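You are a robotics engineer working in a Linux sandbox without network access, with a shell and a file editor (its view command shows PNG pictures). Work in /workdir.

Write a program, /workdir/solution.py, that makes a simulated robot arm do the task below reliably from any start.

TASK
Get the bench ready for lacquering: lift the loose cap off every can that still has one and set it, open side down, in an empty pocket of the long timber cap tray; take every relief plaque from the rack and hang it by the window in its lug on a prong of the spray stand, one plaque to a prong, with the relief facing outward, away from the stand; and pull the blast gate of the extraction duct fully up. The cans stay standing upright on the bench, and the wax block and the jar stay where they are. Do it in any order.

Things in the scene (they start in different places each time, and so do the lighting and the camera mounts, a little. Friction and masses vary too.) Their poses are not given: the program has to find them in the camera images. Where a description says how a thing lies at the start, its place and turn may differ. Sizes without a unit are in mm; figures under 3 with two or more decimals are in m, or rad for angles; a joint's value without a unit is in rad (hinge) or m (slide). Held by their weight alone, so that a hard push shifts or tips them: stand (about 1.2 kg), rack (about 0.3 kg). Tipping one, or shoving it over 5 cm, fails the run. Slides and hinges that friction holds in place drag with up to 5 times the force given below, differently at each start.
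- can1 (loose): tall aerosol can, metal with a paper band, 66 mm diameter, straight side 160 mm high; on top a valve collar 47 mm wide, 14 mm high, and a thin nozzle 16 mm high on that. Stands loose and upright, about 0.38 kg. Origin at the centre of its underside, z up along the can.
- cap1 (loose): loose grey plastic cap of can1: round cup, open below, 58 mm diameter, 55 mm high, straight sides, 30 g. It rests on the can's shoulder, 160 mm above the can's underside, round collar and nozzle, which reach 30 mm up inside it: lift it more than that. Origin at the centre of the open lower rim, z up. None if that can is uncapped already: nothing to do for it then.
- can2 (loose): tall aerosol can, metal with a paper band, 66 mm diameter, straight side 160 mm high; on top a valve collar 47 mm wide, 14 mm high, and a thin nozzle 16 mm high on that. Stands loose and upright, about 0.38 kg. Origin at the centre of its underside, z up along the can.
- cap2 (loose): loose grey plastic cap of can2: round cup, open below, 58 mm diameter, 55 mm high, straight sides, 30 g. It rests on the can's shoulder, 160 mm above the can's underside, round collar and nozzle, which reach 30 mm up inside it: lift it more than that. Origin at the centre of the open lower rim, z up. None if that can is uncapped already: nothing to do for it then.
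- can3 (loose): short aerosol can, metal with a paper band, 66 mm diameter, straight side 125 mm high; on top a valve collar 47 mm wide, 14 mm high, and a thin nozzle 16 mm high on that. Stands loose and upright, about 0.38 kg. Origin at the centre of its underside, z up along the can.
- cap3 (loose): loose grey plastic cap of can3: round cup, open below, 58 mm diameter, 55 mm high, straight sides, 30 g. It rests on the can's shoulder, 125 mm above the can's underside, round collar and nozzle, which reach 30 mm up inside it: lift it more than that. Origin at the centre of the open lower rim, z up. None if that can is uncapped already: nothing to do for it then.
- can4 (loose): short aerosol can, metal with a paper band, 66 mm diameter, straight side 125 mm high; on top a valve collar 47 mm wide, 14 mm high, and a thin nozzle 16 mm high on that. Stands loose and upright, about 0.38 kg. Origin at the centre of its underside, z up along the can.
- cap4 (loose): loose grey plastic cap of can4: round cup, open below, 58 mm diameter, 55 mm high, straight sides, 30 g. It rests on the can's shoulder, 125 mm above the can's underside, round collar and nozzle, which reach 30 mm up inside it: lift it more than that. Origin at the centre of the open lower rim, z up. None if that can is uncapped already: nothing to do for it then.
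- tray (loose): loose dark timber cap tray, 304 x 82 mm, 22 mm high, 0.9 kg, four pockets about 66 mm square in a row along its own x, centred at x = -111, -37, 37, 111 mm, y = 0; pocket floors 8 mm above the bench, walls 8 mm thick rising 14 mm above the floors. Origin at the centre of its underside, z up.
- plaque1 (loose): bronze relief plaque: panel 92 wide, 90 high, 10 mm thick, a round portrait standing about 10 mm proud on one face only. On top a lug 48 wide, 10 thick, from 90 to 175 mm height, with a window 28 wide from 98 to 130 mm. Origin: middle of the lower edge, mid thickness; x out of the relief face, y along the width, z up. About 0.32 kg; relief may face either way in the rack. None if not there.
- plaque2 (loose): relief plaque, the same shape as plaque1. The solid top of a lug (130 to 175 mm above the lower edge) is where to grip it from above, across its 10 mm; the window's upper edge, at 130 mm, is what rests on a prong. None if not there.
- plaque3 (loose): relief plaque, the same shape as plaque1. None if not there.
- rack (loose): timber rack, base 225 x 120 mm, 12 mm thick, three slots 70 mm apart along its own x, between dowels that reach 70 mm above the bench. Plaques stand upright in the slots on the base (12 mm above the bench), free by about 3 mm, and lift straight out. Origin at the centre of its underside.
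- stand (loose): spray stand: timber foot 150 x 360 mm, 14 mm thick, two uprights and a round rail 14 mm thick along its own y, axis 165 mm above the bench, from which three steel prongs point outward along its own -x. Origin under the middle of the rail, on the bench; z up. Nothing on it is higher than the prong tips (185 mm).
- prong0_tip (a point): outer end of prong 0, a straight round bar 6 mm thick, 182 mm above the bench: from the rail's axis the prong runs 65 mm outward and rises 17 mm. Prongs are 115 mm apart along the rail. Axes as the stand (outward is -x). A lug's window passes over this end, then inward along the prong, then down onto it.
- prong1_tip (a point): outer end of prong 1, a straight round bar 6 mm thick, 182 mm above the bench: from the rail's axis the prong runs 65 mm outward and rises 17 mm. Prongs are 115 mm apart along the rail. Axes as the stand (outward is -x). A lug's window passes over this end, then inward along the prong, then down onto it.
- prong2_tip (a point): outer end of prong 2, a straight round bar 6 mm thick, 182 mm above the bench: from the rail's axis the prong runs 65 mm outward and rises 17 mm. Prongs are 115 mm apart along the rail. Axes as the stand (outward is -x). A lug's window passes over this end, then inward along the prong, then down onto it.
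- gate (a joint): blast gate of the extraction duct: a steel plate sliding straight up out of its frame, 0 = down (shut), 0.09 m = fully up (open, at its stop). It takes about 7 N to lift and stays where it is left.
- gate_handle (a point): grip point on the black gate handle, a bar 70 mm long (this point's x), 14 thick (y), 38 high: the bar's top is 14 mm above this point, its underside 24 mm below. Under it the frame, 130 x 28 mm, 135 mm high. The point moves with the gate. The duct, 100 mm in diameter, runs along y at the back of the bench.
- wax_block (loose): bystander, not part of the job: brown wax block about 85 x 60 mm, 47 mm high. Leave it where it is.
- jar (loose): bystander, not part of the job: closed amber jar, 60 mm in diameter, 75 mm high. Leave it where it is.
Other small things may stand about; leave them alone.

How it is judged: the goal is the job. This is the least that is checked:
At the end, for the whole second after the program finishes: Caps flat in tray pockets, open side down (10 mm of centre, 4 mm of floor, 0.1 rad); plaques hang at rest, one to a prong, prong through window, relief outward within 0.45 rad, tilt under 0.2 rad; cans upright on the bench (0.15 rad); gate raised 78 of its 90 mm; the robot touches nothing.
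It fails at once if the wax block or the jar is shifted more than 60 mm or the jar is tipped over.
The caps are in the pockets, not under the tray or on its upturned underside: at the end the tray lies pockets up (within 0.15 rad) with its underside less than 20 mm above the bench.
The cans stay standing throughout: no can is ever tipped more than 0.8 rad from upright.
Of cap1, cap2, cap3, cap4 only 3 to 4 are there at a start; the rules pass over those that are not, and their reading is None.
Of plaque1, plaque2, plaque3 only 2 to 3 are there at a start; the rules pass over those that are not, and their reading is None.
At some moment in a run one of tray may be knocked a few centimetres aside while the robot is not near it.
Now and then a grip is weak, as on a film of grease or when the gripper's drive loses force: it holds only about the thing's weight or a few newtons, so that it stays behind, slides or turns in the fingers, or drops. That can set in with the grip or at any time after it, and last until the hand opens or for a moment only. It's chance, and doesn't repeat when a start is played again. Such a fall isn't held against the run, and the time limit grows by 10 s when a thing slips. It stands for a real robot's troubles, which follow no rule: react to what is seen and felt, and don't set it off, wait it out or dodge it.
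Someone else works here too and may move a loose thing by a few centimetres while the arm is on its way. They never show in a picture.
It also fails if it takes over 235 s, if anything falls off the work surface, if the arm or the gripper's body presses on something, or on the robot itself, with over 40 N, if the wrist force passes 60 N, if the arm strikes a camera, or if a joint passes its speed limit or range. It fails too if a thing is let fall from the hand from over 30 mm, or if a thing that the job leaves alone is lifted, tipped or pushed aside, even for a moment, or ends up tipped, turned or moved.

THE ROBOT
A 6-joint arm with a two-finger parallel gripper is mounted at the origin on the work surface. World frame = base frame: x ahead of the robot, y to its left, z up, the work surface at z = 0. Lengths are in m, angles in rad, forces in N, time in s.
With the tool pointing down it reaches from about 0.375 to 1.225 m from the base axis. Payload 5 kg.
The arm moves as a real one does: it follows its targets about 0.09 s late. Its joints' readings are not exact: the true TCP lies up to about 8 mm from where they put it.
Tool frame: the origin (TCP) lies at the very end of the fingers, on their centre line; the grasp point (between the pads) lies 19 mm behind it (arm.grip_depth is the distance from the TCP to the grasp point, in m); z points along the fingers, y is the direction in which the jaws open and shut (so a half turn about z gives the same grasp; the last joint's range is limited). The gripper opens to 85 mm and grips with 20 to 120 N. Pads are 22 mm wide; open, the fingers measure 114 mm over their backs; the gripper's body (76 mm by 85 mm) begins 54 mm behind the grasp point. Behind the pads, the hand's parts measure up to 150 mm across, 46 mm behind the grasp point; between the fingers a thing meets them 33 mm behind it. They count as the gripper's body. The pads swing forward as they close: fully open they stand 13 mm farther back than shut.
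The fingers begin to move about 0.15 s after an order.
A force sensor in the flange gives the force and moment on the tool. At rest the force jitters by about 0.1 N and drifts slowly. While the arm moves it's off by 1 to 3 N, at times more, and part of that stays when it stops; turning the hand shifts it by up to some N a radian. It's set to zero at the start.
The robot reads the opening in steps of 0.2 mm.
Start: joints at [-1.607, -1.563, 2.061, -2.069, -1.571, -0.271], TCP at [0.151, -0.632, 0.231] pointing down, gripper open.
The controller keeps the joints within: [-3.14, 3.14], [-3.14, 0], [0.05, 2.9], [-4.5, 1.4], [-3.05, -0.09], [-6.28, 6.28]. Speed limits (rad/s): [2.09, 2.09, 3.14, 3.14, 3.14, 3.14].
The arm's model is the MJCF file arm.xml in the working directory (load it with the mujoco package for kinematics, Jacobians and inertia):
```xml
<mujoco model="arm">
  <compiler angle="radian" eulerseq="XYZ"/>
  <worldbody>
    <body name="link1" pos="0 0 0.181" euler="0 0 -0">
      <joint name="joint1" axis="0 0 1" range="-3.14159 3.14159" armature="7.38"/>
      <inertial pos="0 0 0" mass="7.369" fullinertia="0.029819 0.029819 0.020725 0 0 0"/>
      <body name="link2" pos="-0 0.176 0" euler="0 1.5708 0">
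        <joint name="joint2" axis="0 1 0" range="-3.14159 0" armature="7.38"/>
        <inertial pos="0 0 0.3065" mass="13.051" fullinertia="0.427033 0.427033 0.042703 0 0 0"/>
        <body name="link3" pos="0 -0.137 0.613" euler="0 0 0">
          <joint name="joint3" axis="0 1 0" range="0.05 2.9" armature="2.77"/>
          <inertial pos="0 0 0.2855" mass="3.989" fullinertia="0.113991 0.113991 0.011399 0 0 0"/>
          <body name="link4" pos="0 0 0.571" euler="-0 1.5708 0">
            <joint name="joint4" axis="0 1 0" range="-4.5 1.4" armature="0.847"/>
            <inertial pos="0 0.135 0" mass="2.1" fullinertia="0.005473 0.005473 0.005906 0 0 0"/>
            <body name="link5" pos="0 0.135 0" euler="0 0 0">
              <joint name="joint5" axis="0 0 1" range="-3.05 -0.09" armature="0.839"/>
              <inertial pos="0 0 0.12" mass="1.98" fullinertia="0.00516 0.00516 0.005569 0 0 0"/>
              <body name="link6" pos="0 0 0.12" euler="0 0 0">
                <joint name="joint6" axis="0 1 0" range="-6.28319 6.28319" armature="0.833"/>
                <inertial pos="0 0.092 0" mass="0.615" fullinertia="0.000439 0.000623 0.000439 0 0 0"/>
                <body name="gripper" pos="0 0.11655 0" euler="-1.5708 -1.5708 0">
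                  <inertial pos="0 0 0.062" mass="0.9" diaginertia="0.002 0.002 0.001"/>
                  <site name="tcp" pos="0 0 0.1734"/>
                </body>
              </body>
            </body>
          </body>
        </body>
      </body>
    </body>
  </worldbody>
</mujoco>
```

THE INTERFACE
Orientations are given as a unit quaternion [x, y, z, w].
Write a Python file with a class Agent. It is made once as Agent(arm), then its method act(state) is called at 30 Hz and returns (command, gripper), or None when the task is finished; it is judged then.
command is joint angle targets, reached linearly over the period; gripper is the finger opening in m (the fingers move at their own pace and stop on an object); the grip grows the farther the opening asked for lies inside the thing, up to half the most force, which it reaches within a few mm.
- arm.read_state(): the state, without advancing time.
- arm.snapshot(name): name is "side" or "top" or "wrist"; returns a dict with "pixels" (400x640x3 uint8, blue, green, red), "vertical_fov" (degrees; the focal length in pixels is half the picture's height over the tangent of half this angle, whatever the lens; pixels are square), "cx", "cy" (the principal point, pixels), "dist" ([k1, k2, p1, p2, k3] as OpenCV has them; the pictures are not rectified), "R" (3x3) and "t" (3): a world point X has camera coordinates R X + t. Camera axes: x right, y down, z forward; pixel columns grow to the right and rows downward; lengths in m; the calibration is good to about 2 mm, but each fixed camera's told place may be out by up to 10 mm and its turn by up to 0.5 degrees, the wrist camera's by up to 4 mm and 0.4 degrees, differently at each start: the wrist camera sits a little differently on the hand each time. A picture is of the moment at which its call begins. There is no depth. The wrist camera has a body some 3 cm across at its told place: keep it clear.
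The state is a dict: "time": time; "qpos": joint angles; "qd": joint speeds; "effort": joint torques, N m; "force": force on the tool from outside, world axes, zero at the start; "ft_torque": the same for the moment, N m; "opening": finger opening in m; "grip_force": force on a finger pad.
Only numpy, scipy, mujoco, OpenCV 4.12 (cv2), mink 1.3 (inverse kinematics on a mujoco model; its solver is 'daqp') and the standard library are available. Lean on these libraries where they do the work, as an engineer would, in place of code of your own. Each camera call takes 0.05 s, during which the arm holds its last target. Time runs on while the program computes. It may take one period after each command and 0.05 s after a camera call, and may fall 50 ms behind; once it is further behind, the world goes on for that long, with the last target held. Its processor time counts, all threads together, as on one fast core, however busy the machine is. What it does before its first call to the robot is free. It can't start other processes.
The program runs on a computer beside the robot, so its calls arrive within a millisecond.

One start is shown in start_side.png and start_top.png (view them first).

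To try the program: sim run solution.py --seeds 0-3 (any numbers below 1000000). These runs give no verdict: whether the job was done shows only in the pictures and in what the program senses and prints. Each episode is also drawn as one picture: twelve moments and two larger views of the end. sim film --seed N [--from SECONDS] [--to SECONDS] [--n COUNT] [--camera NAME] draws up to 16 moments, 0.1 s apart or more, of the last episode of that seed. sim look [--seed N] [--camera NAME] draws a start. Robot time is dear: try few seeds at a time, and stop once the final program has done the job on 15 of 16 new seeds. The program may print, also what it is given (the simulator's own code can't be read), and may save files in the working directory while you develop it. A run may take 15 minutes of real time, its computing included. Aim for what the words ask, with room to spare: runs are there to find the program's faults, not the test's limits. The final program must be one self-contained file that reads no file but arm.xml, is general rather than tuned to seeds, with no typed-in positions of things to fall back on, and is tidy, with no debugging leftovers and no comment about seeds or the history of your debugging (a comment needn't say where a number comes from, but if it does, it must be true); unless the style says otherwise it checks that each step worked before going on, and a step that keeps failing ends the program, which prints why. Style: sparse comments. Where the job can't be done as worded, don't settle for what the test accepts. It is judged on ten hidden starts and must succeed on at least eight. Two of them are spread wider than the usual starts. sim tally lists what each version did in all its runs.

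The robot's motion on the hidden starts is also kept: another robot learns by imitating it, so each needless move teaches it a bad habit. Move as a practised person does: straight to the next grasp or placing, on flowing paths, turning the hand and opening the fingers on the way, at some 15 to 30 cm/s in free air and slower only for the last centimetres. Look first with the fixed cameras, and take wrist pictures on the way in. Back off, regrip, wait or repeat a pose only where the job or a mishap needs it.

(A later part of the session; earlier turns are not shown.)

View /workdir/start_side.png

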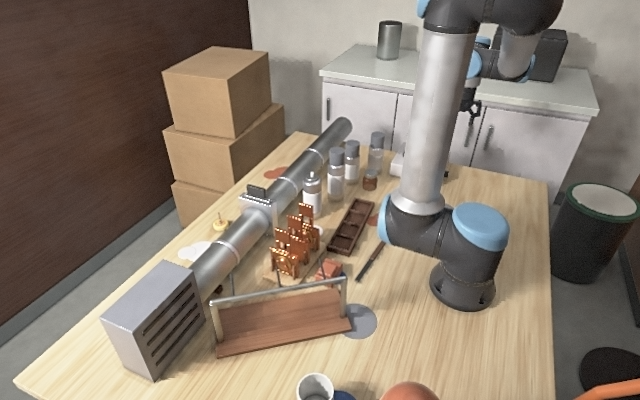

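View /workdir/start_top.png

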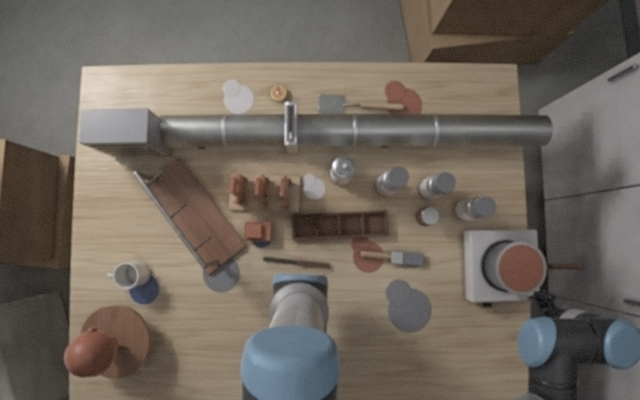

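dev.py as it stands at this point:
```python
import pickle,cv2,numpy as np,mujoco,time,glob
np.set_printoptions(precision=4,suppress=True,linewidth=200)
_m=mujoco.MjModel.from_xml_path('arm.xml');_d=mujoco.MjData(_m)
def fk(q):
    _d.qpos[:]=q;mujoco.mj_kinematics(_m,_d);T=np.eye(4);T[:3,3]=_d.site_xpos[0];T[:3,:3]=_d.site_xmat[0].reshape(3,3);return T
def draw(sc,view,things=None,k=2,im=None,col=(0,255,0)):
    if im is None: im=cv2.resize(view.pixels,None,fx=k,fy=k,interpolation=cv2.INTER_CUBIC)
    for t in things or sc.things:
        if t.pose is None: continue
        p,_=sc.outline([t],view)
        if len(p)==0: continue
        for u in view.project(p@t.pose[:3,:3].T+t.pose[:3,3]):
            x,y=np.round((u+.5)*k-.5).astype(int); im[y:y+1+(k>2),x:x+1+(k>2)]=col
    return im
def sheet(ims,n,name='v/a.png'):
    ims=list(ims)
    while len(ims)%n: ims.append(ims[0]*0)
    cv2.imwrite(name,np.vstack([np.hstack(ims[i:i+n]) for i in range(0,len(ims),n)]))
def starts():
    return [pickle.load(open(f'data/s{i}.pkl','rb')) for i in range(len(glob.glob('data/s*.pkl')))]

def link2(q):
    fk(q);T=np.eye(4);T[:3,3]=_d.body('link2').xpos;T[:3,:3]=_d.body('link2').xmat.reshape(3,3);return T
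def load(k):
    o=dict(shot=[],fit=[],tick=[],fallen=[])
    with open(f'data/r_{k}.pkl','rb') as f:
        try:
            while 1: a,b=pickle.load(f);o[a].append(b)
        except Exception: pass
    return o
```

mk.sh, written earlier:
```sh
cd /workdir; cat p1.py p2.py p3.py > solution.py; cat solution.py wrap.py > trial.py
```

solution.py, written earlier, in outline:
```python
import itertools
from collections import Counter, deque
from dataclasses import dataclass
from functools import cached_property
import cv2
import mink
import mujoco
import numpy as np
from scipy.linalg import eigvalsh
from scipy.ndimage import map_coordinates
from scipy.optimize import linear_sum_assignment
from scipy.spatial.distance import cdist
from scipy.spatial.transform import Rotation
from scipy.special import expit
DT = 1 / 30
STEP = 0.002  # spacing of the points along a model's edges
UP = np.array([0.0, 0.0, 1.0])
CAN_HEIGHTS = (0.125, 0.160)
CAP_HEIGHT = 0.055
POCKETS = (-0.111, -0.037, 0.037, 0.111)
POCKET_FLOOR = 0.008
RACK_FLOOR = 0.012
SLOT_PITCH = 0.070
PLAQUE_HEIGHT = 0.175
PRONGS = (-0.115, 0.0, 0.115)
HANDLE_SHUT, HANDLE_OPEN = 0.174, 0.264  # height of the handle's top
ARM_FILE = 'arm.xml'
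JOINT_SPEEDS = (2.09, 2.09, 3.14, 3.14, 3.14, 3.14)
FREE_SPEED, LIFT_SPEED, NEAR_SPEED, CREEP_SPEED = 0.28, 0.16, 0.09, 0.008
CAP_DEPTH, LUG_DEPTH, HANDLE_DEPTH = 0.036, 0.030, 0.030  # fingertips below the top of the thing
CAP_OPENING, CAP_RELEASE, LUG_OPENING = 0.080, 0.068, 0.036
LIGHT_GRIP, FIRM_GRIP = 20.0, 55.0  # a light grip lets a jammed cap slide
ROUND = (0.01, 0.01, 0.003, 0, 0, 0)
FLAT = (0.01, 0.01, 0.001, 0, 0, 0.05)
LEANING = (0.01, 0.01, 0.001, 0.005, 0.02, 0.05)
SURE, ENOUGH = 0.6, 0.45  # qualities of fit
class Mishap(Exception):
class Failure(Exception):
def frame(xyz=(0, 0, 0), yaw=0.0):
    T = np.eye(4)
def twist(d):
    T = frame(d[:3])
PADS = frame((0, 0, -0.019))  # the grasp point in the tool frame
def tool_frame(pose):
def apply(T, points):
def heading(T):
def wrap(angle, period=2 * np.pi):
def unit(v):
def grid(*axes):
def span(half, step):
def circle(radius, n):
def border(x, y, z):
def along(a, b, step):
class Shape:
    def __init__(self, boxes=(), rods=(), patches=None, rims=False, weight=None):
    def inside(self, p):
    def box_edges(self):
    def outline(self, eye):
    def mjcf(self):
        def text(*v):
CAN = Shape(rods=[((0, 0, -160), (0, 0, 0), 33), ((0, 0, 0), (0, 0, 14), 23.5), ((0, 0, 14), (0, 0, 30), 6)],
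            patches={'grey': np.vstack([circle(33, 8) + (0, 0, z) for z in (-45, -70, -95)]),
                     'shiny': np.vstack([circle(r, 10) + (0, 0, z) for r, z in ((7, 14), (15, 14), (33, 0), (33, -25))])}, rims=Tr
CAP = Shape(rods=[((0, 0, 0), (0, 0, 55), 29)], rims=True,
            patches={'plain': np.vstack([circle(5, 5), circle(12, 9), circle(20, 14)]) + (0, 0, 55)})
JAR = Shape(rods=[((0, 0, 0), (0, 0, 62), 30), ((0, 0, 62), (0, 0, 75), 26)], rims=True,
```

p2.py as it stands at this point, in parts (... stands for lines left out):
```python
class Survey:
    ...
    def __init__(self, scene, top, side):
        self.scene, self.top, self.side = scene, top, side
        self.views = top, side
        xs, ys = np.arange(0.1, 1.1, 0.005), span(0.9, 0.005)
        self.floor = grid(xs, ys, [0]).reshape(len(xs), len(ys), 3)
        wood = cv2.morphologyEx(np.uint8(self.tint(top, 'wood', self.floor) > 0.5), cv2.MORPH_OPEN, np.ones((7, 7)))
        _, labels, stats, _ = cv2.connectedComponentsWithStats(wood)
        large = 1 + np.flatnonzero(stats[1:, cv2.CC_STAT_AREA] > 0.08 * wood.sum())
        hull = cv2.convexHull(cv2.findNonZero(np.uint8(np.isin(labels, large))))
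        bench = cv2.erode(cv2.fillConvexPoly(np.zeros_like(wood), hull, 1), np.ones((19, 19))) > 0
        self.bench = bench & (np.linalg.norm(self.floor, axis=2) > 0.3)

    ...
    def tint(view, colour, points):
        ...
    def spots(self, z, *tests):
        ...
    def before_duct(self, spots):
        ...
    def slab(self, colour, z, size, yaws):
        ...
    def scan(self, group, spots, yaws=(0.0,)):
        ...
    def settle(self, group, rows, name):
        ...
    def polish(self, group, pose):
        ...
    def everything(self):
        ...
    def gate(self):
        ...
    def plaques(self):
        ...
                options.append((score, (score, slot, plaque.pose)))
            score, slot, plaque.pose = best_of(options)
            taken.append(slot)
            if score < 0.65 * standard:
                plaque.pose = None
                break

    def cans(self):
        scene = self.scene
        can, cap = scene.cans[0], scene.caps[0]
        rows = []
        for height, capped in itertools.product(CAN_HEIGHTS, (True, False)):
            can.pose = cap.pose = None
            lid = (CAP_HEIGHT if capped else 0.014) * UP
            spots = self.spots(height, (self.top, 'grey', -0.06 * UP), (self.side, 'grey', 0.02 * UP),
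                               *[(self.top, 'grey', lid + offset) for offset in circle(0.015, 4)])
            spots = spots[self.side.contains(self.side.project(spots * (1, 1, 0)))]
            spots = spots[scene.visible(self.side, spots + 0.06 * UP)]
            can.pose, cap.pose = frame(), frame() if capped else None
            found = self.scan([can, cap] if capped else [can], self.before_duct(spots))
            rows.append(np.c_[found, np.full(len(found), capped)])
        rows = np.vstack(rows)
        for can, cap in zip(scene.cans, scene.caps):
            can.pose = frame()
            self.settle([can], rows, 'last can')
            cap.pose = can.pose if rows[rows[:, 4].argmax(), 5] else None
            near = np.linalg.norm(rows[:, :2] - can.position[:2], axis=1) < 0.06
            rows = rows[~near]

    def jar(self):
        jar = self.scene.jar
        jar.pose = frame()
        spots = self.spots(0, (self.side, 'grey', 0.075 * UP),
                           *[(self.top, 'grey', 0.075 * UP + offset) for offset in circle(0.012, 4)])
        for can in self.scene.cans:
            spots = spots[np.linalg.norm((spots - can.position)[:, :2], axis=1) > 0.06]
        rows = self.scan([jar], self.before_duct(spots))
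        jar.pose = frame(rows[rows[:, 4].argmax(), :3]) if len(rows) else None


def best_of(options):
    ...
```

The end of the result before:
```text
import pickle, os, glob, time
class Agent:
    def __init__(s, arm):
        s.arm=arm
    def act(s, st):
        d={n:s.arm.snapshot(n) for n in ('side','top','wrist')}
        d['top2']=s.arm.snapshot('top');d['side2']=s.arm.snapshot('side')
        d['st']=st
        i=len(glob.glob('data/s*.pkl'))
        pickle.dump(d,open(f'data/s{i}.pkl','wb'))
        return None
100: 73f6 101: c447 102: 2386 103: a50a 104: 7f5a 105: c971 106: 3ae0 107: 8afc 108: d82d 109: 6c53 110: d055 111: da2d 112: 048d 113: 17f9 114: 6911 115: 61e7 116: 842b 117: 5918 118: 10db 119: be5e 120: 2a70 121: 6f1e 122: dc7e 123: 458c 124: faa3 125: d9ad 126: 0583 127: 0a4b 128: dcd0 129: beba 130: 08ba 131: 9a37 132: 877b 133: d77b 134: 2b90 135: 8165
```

```bash
cd /workdir && python - <<'E'
def rep(a,b):
    global s
    assert s.count(a)==1,(s.count(a),a)
    s=s.replace(a,b)
s=open('p2.py').read()
i=s.index("    def cans(self)");j=s.index("    def jar(self)")
s=s[:i]+'''    def can_candidates(self):
        """Rows (x, y, height, capped) of the places where each kind of can matches best."""
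        scene = self.scene
        can, cap = scene.cans[0], scene.caps[0]
        candidates = []
        for height, capped in itertools.product(CAN_HEIGHTS, (True, False)):
            can.pose = cap.pose = None
            lid = (CAP_HEIGHT if capped else 0.014) * UP
            spots = self.spots(height, (self.top, 'grey', -0.06 * UP), (self.side, 'grey', lid),
                               *[(self.top, 'grey', lid + offset) for offset in circle(0.015, 4)])
            spots = spots[self.side.contains(self.side.project(spots * (1, 1, 0)))]
            spots = spots[scene.visible(self.side, spots + 0.06 * UP)]
            can.pose, cap.pose = frame(), frame() if capped else None
            rows = self.scan([can, cap] if capped else [can], self.before_duct(spots))
            for _ in range(7):
                if len(rows):
                    candidates.append((*rows[rows[:, 4].argmax(), :3], capped))
                    rows = rows[np.linalg.norm(rows[:, :2] - candidates[-1][:2], axis=1) > 0.04]
        return np.reshape(candidates, (-1, 4))

    def can_score(self, can, cap, candidate):
        """The match in both pictures; what other things hide counts neither way."""
        can.pose = frame(candidate[:3])
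        cap.pose = can.pose if candidate[3] else None
        total = 0
        for view, weight in zip(self.views, (0.6, 0.4)):
            near = can.position + 0.035 * unit((view.eye - can.position) * (1, 1, 0))
            seen = self.scene.visible(view, near + np.outer(np.linspace(-0.11, 0.05, 9), UP)).mean() ** 0.5
            score = self.scene.score([can, cap] if candidate[3] else [can], view,
                                     grid(span(0.003, 0.003), span(0.006, 0.003), [0], [0]), 1.0).max()
            total += weight * (seen * score + (1 - seen) * 0.55)
        return total

    def cans(self):
        """Places the cans one by one, best first, so that each hides what lies behind it from the rest."""
        candidates = self.can_candidates()
        for can, cap in zip(self.scene.cans, self.scene.caps):
            if not len(candidates):
                raise Failure('a can is not to be seen')
            scores = [self.can_score(can, cap, candidate) for candidate in candidates]
            self.can_score(can, cap, candidates[np.argmax(scores)])
            self.dbg.append(np.c_[candidates,scores][np.argsort(scores)[::-1]])
            candidates = candidates[np.linalg.norm(candidates[:, :2] - can.position[:2], axis=1) > 0.06]

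'''+s[j:]
rep("        self.views = top, side\n","        self.views = top, side\n        self.dbg=[]\n")
open('p2.py','w').write(s)
E
sh mk.sh; cat > t27.py <<'E'
from dev import *
from solution import *
import sys
from multiprocessing import Pool
def allstarts():
    D=[(f's{i}',d) for i,d in enumerate(starts())]+[(f[7:11],pickle.load(open(f,'rb'))) for f in sorted(glob.glob('data/g_*.pkl'))]
    for k in ('fa584','eb11b','f2480','e0811','f7c3f','fd8fc'):
        o=load(k);D.append((k,dict(top=o['shot'][0]['shot'],side=o['shot'][1]['shot'],wrist=o['shot'][2]['shot'],st=o['shot'][0]['st'])))
    return D
def one(a):
    k,d=a;t=time.process_time();sc=Scene();sc.upper_arm.pose=link2(d['st']['qpos']);top,side=View(d['top']),View(d['side']);S=Survey(sc,top,side)
    try: S.everything()
    except Failure as e: print(k,e)
    t=time.process_time()-t;txt=''
    if getattr(S,'dbg',0):
        r=S.dbg[-1];o=r[np.linalg.norm(r[:,:2]-r[0,:2],axis=1)>.06]
        txt=' '.join('%.2f%s'%(x[0,4],'c' if x[0,3] else 'u') for x in S.dbg)+(' next %.2f %s'%(o[0,4],o[0,:4]) if len(o) else '')
    im=cv2.resize(top.pixels,None,fx=1.5,fy=1.5,interpolation=cv2.INTER_CUBIC);im=np.uint8(np.clip(im*(170/np.percentile(im,80)),0,255));draw(sc,top,[*sc.plaques,sc.tray,sc.rail,sc.handle],k=1.5,im=im)
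    for c,cap in zip(sc.cans,sc.caps):
        if c.pose is not None: cv2.circle(im,tuple((top.project(c.position+(.055 if cap.pose is not None else .02)*UP)*1.5).astype(int)),4,(0,0,255) if cap.pose is not None else (255,0,0),-1)
    if sc.jar.pose is not None: cv2.circle(im,tuple((top.project(sc.jar.position+.075*UP)*1.5).astype(int)),3,(0,255,255),-1)
    im=im[150:450,170:810].copy();cv2.putText(im,k,(3,295),0,.6,(255,255,255),2)
    return '%s %.1fs %d %s wc%.2f'%(k,t,sum(p.pose is not None for p in sc.plaques),txt,wrist_correction(View(d['wrist']),fk(d['st']['qpos']),d['st']['opening'])[1]),im
if __name__=='__main__':
    R=Pool(6).map(one,allstarts())
    for t,_ in R: print(t)
    I=[r[1] for r in R]
    for i,n in enumerate('abc'): sheet(I[18*i:18*i+18],3,f'v/{n}.png')
E
python t27.py
```

```text
s0 3.5s 3 0.83c 0.79c 0.77c 0.71u next 0.53 [ 0.385 -0.43   0.125  1.   ] wc0.57
s1 3.8s 3 0.73c 0.72c 0.71u 0.65c next 0.47 [ 0.36  -0.555  0.16   1.   ] wc0.61
s2 3.7s 2 0.84c 0.81c 0.78c 0.77c next 0.48 [0.21  0.43  0.125 1.   ] wc0.60
s3 3.5s 2 0.82c 0.74u 0.74c 0.73c next 0.45 [0.205 0.435 0.125 1.   ] wc0.51
s4 2.8s 2 0.82c 0.73c 0.73c 0.68c next 0.48 [ 0.605 -0.39   0.16   1.   ] wc0.56
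s5 2.9s 2 0.79u 0.78c 0.78c 0.71c next 0.46 [ 0.62 -0.19  0.16  0.  ] wc0.55
s6 3.4s 3 0.76c 0.74c 0.72c 0.60u next 0.49 [ 0.505 -0.065  0.16   0.   ] wc0.51
s7 3.2s 2 0.80c 0.76c 0.77c 0.66c next 0.53 [ 0.505 -0.06   0.16   1.   ] wc0.51
s8 2.9s 2 0.84c 0.82c 0.77c 0.76c next 0.49 [ 0.36  -0.485  0.16   1.   ] wc0.53
s9 2.6s 3 0.75c 0.69c 0.68c 0.61c next 0.45 [0.215 0.42  0.16  1.   ] wc0.50
s10 3.3s 2 0.72c 0.67c 0.67c 0.60u next 0.45 [ 0.36 -0.5   0.16  1.  ] wc0.66
s11 3.6s 3 0.75c 0.70c 0.62c 0.62c next 0.42 [0.195 0.42  0.16  1.   ] wc0.60
048d 2.6s 3 0.77c 0.75u 0.73c 0.68c next 0.48 [ 0.355 -0.55   0.16   1.   ] wc0.57
0583 2.7s 2 0.88c 0.77c 0.75u 0.69c next 0.49 [ 0.525 -0.525  0.125  0.   ] wc0.52
08ba 2.9s 2 0.83c 0.80c 0.77u 0.76c next 0.53 [0.2   0.455 0.125 0.   ] wc0.64
0a4b 3.7s 2 0.75c 0.74c 0.72c 0.72c next 0.54 [ 0.355 -0.56   0.16   0.   ] wc0.53
10db 2.8s 3 0.79c 0.76c 0.67c 0.62u next 0.56 [0.255 0.485 0.16  0.   ] wc0.54
17f9 2.8s 2 0.78c 0.77c 0.75c 0.72c next 0.55 [ 0.48  -0.49   0.125  0.   ] wc0.53
2386 2.6s 3 0.79c 0.76c 0.70c 0.74c next 0.45 [ 0.355 -0.56   0.16   1.   ] wc0.52
2a70 2.9s 2 0.79c 0.74c 0.71c 0.70c next 0.69 [ 0.535 -0.425  0.125  1.   ] wc0.56
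2b90 2.7s 2 0.83c 0.79c 0.76c 0.69c next 0.60 [0.255 0.485 0.125 0.   ] wc0.52
3ae0 2.8s 2 0.82c 0.75c 0.73c 0.72u next 0.49 [ 0.435 -0.415  0.125  1.   ] wc0.58
458c 2.9s 2 0.80c 0.71c 0.71c 0.68c next 0.50 [ 0.36 -0.5   0.16  1.  ] wc0.62
5918 2.7s 3 0.81c 0.76c 0.72u 0.63c next 0.52 [ 0.46  -0.48   0.125  0.   ] wc0.55
61e7 3.2s 3 0.81c 0.77c 0.70c 0.69c next 0.61 [0.25  0.5   0.125 0.   ] wc0.53
6911 3.2s 2 0.74c 0.68c 0.62c 0.65u next 0.43 [0.245 0.205 0.125 0.   ] wc0.59
6c53 2.5s 2 0.79c 0.76c 0.71c 0.72u next 0.48 [ 0.35  -0.515  0.16   1.   ] wc0.57
6f1e 2.9s 2 0.74c 0.73c 0.71c 0.64c next 0.45 [ 0.515 -0.535  0.125  0.   ] wc0.50
73f6 3.4s 2 0.80c 0.78c 0.77c 0.77c next 0.43 [0.21  0.415 0.125 1.   ] wc0.58
7f5a 2.7s 3 0.83u 0.83c 0.79c 0.76c next 0.48 [ 0.365 -0.645  0.125  1.   ] wc0.61
8165 2.8s 2 0.75c 0.74c 0.72c 0.72u next 0.45 [ 0.36  -0.575  0.16   0.   ] wc0.57
842b 3.0s 2 0.71c 0.68c 0.64c 0.63u next 0.43 [ 0.3  -0.28  0.16  0.  ] wc0.54
877b 2.6s 3 0.74c 0.68c 0.66u 0.63c next 0.45 [ 0.31  -0.3    0.125  1.   ] wc0.52
8afc 2.8s 3 0.81c 0.80c 0.76c 0.72u next 0.71 [ 0.505 -0.065  0.125  1.   ] wc0.57
9a37 3.2s 2 0.83c 0.77c 0.75c 0.71c next 0.66 [ 0.5   -0.055  0.16   1.   ] wc0.52
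a50a 2.5s 3 0.75c 0.67c 0.66c 0.64c next 0.51 [ 0.355 -0.54   0.16   1.   ] wc0.58
be5e 2.7s 3 0.89c 0.76c 0.75c 0.72c next 0.61 [ 0.505 -0.045  0.125  1.   ] wc0.55
beba 2.8s 3 0.84c 0.79c 0.75c 0.63c next 0.47 [ 0.415 -0.355  0.125  0.   ] wc0.49
c447 3.0s 3 0.81c 0.78u 0.75c 0.69c next 0.49 [ 0.355 -0.505  0.16   1.   ] wc0.52
c971 2.9s 2 0.79c 0.75c 0.74c 0.66c next 0.46 [ 0.355 -0.55   0.16   1.   ] wc0.57
d055 3.0s 2 0.80c 0.75c 0.70c 0.58c next 0.39 [ 0.125 -0.29   0.125  1.   ] wc0.62
d77b 3.7s 3 0.82c 0.79c 0.74c 0.67c next 0.55 [ 0.395 -0.41   0.125  1.   ] wc0.55
d82d 3.0s 2 0.82c 0.81c 0.76u 0.74c next 0.49 [ 0.35  -0.54   0.125  1.   ] wc0.68
d9ad 2.9s 3 0.80c 0.71u 0.68c 0.66c next 0.55 [ 0.435 -0.49   0.125  1.   ] wc0.68
da2d 3.1s 3 0.78c 0.74u 0.70c 0.68c next 0.37 [ 0.14 -0.71  0.16  1.  ] wc0.65
dc7e 2.8s 3 0.81c 0.81c 0.79u 0.63c next 0.58 [ 0.41  -0.42   0.125  1.   ] wc0.66
dcd0 3.3s 3 0.83c 0.81c 0.74c 0.71c next 0.45 [ 0.295 -0.265  0.125  1.   ] wc0.50
faa3 4.0s 2 0.74u 0.72c 0.70c 0.65c next 0.50 [ 0.32  -0.31   0.125  1.   ] wc0.64
fa584 2.8s 2 0.74c 0.74c 0.67c 0.66c next 0.57 [ 0.505 -0.505  0.16   0.   ] wc0.54
eb11b 3.4s 3 0.73c 0.71c 0.61c 0.64c next 0.48 [ 0.53  -0.045  0.125  0.   ] wc0.64
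f2480 2.7s 3 0.80c 0.76c 0.76c 0.70c next 0.46 [0.205 0.43  0.125 1.   ] wc0.68
e0811 3.2s 2 0.78c 0.77u 0.71c 0.71c next 0.46 [ 0.37 -0.63  0.16  1.  ] wc0.54
f7c3f 2.9s 3 0.83c 0.78c 0.75c 0.71c next 0.45 [ 0.345 -0.51   0.16   1.   ] wc0.55
fd8fc 2.4s 2 0.87c 0.86c 0.70c 0.64c next 0.57 [ 0.495 -0.04   0.125  1.   ] wc0.57
```

View /workdir/v/a.png

View /workdir/v/b.png

View /workdir/v/c.png

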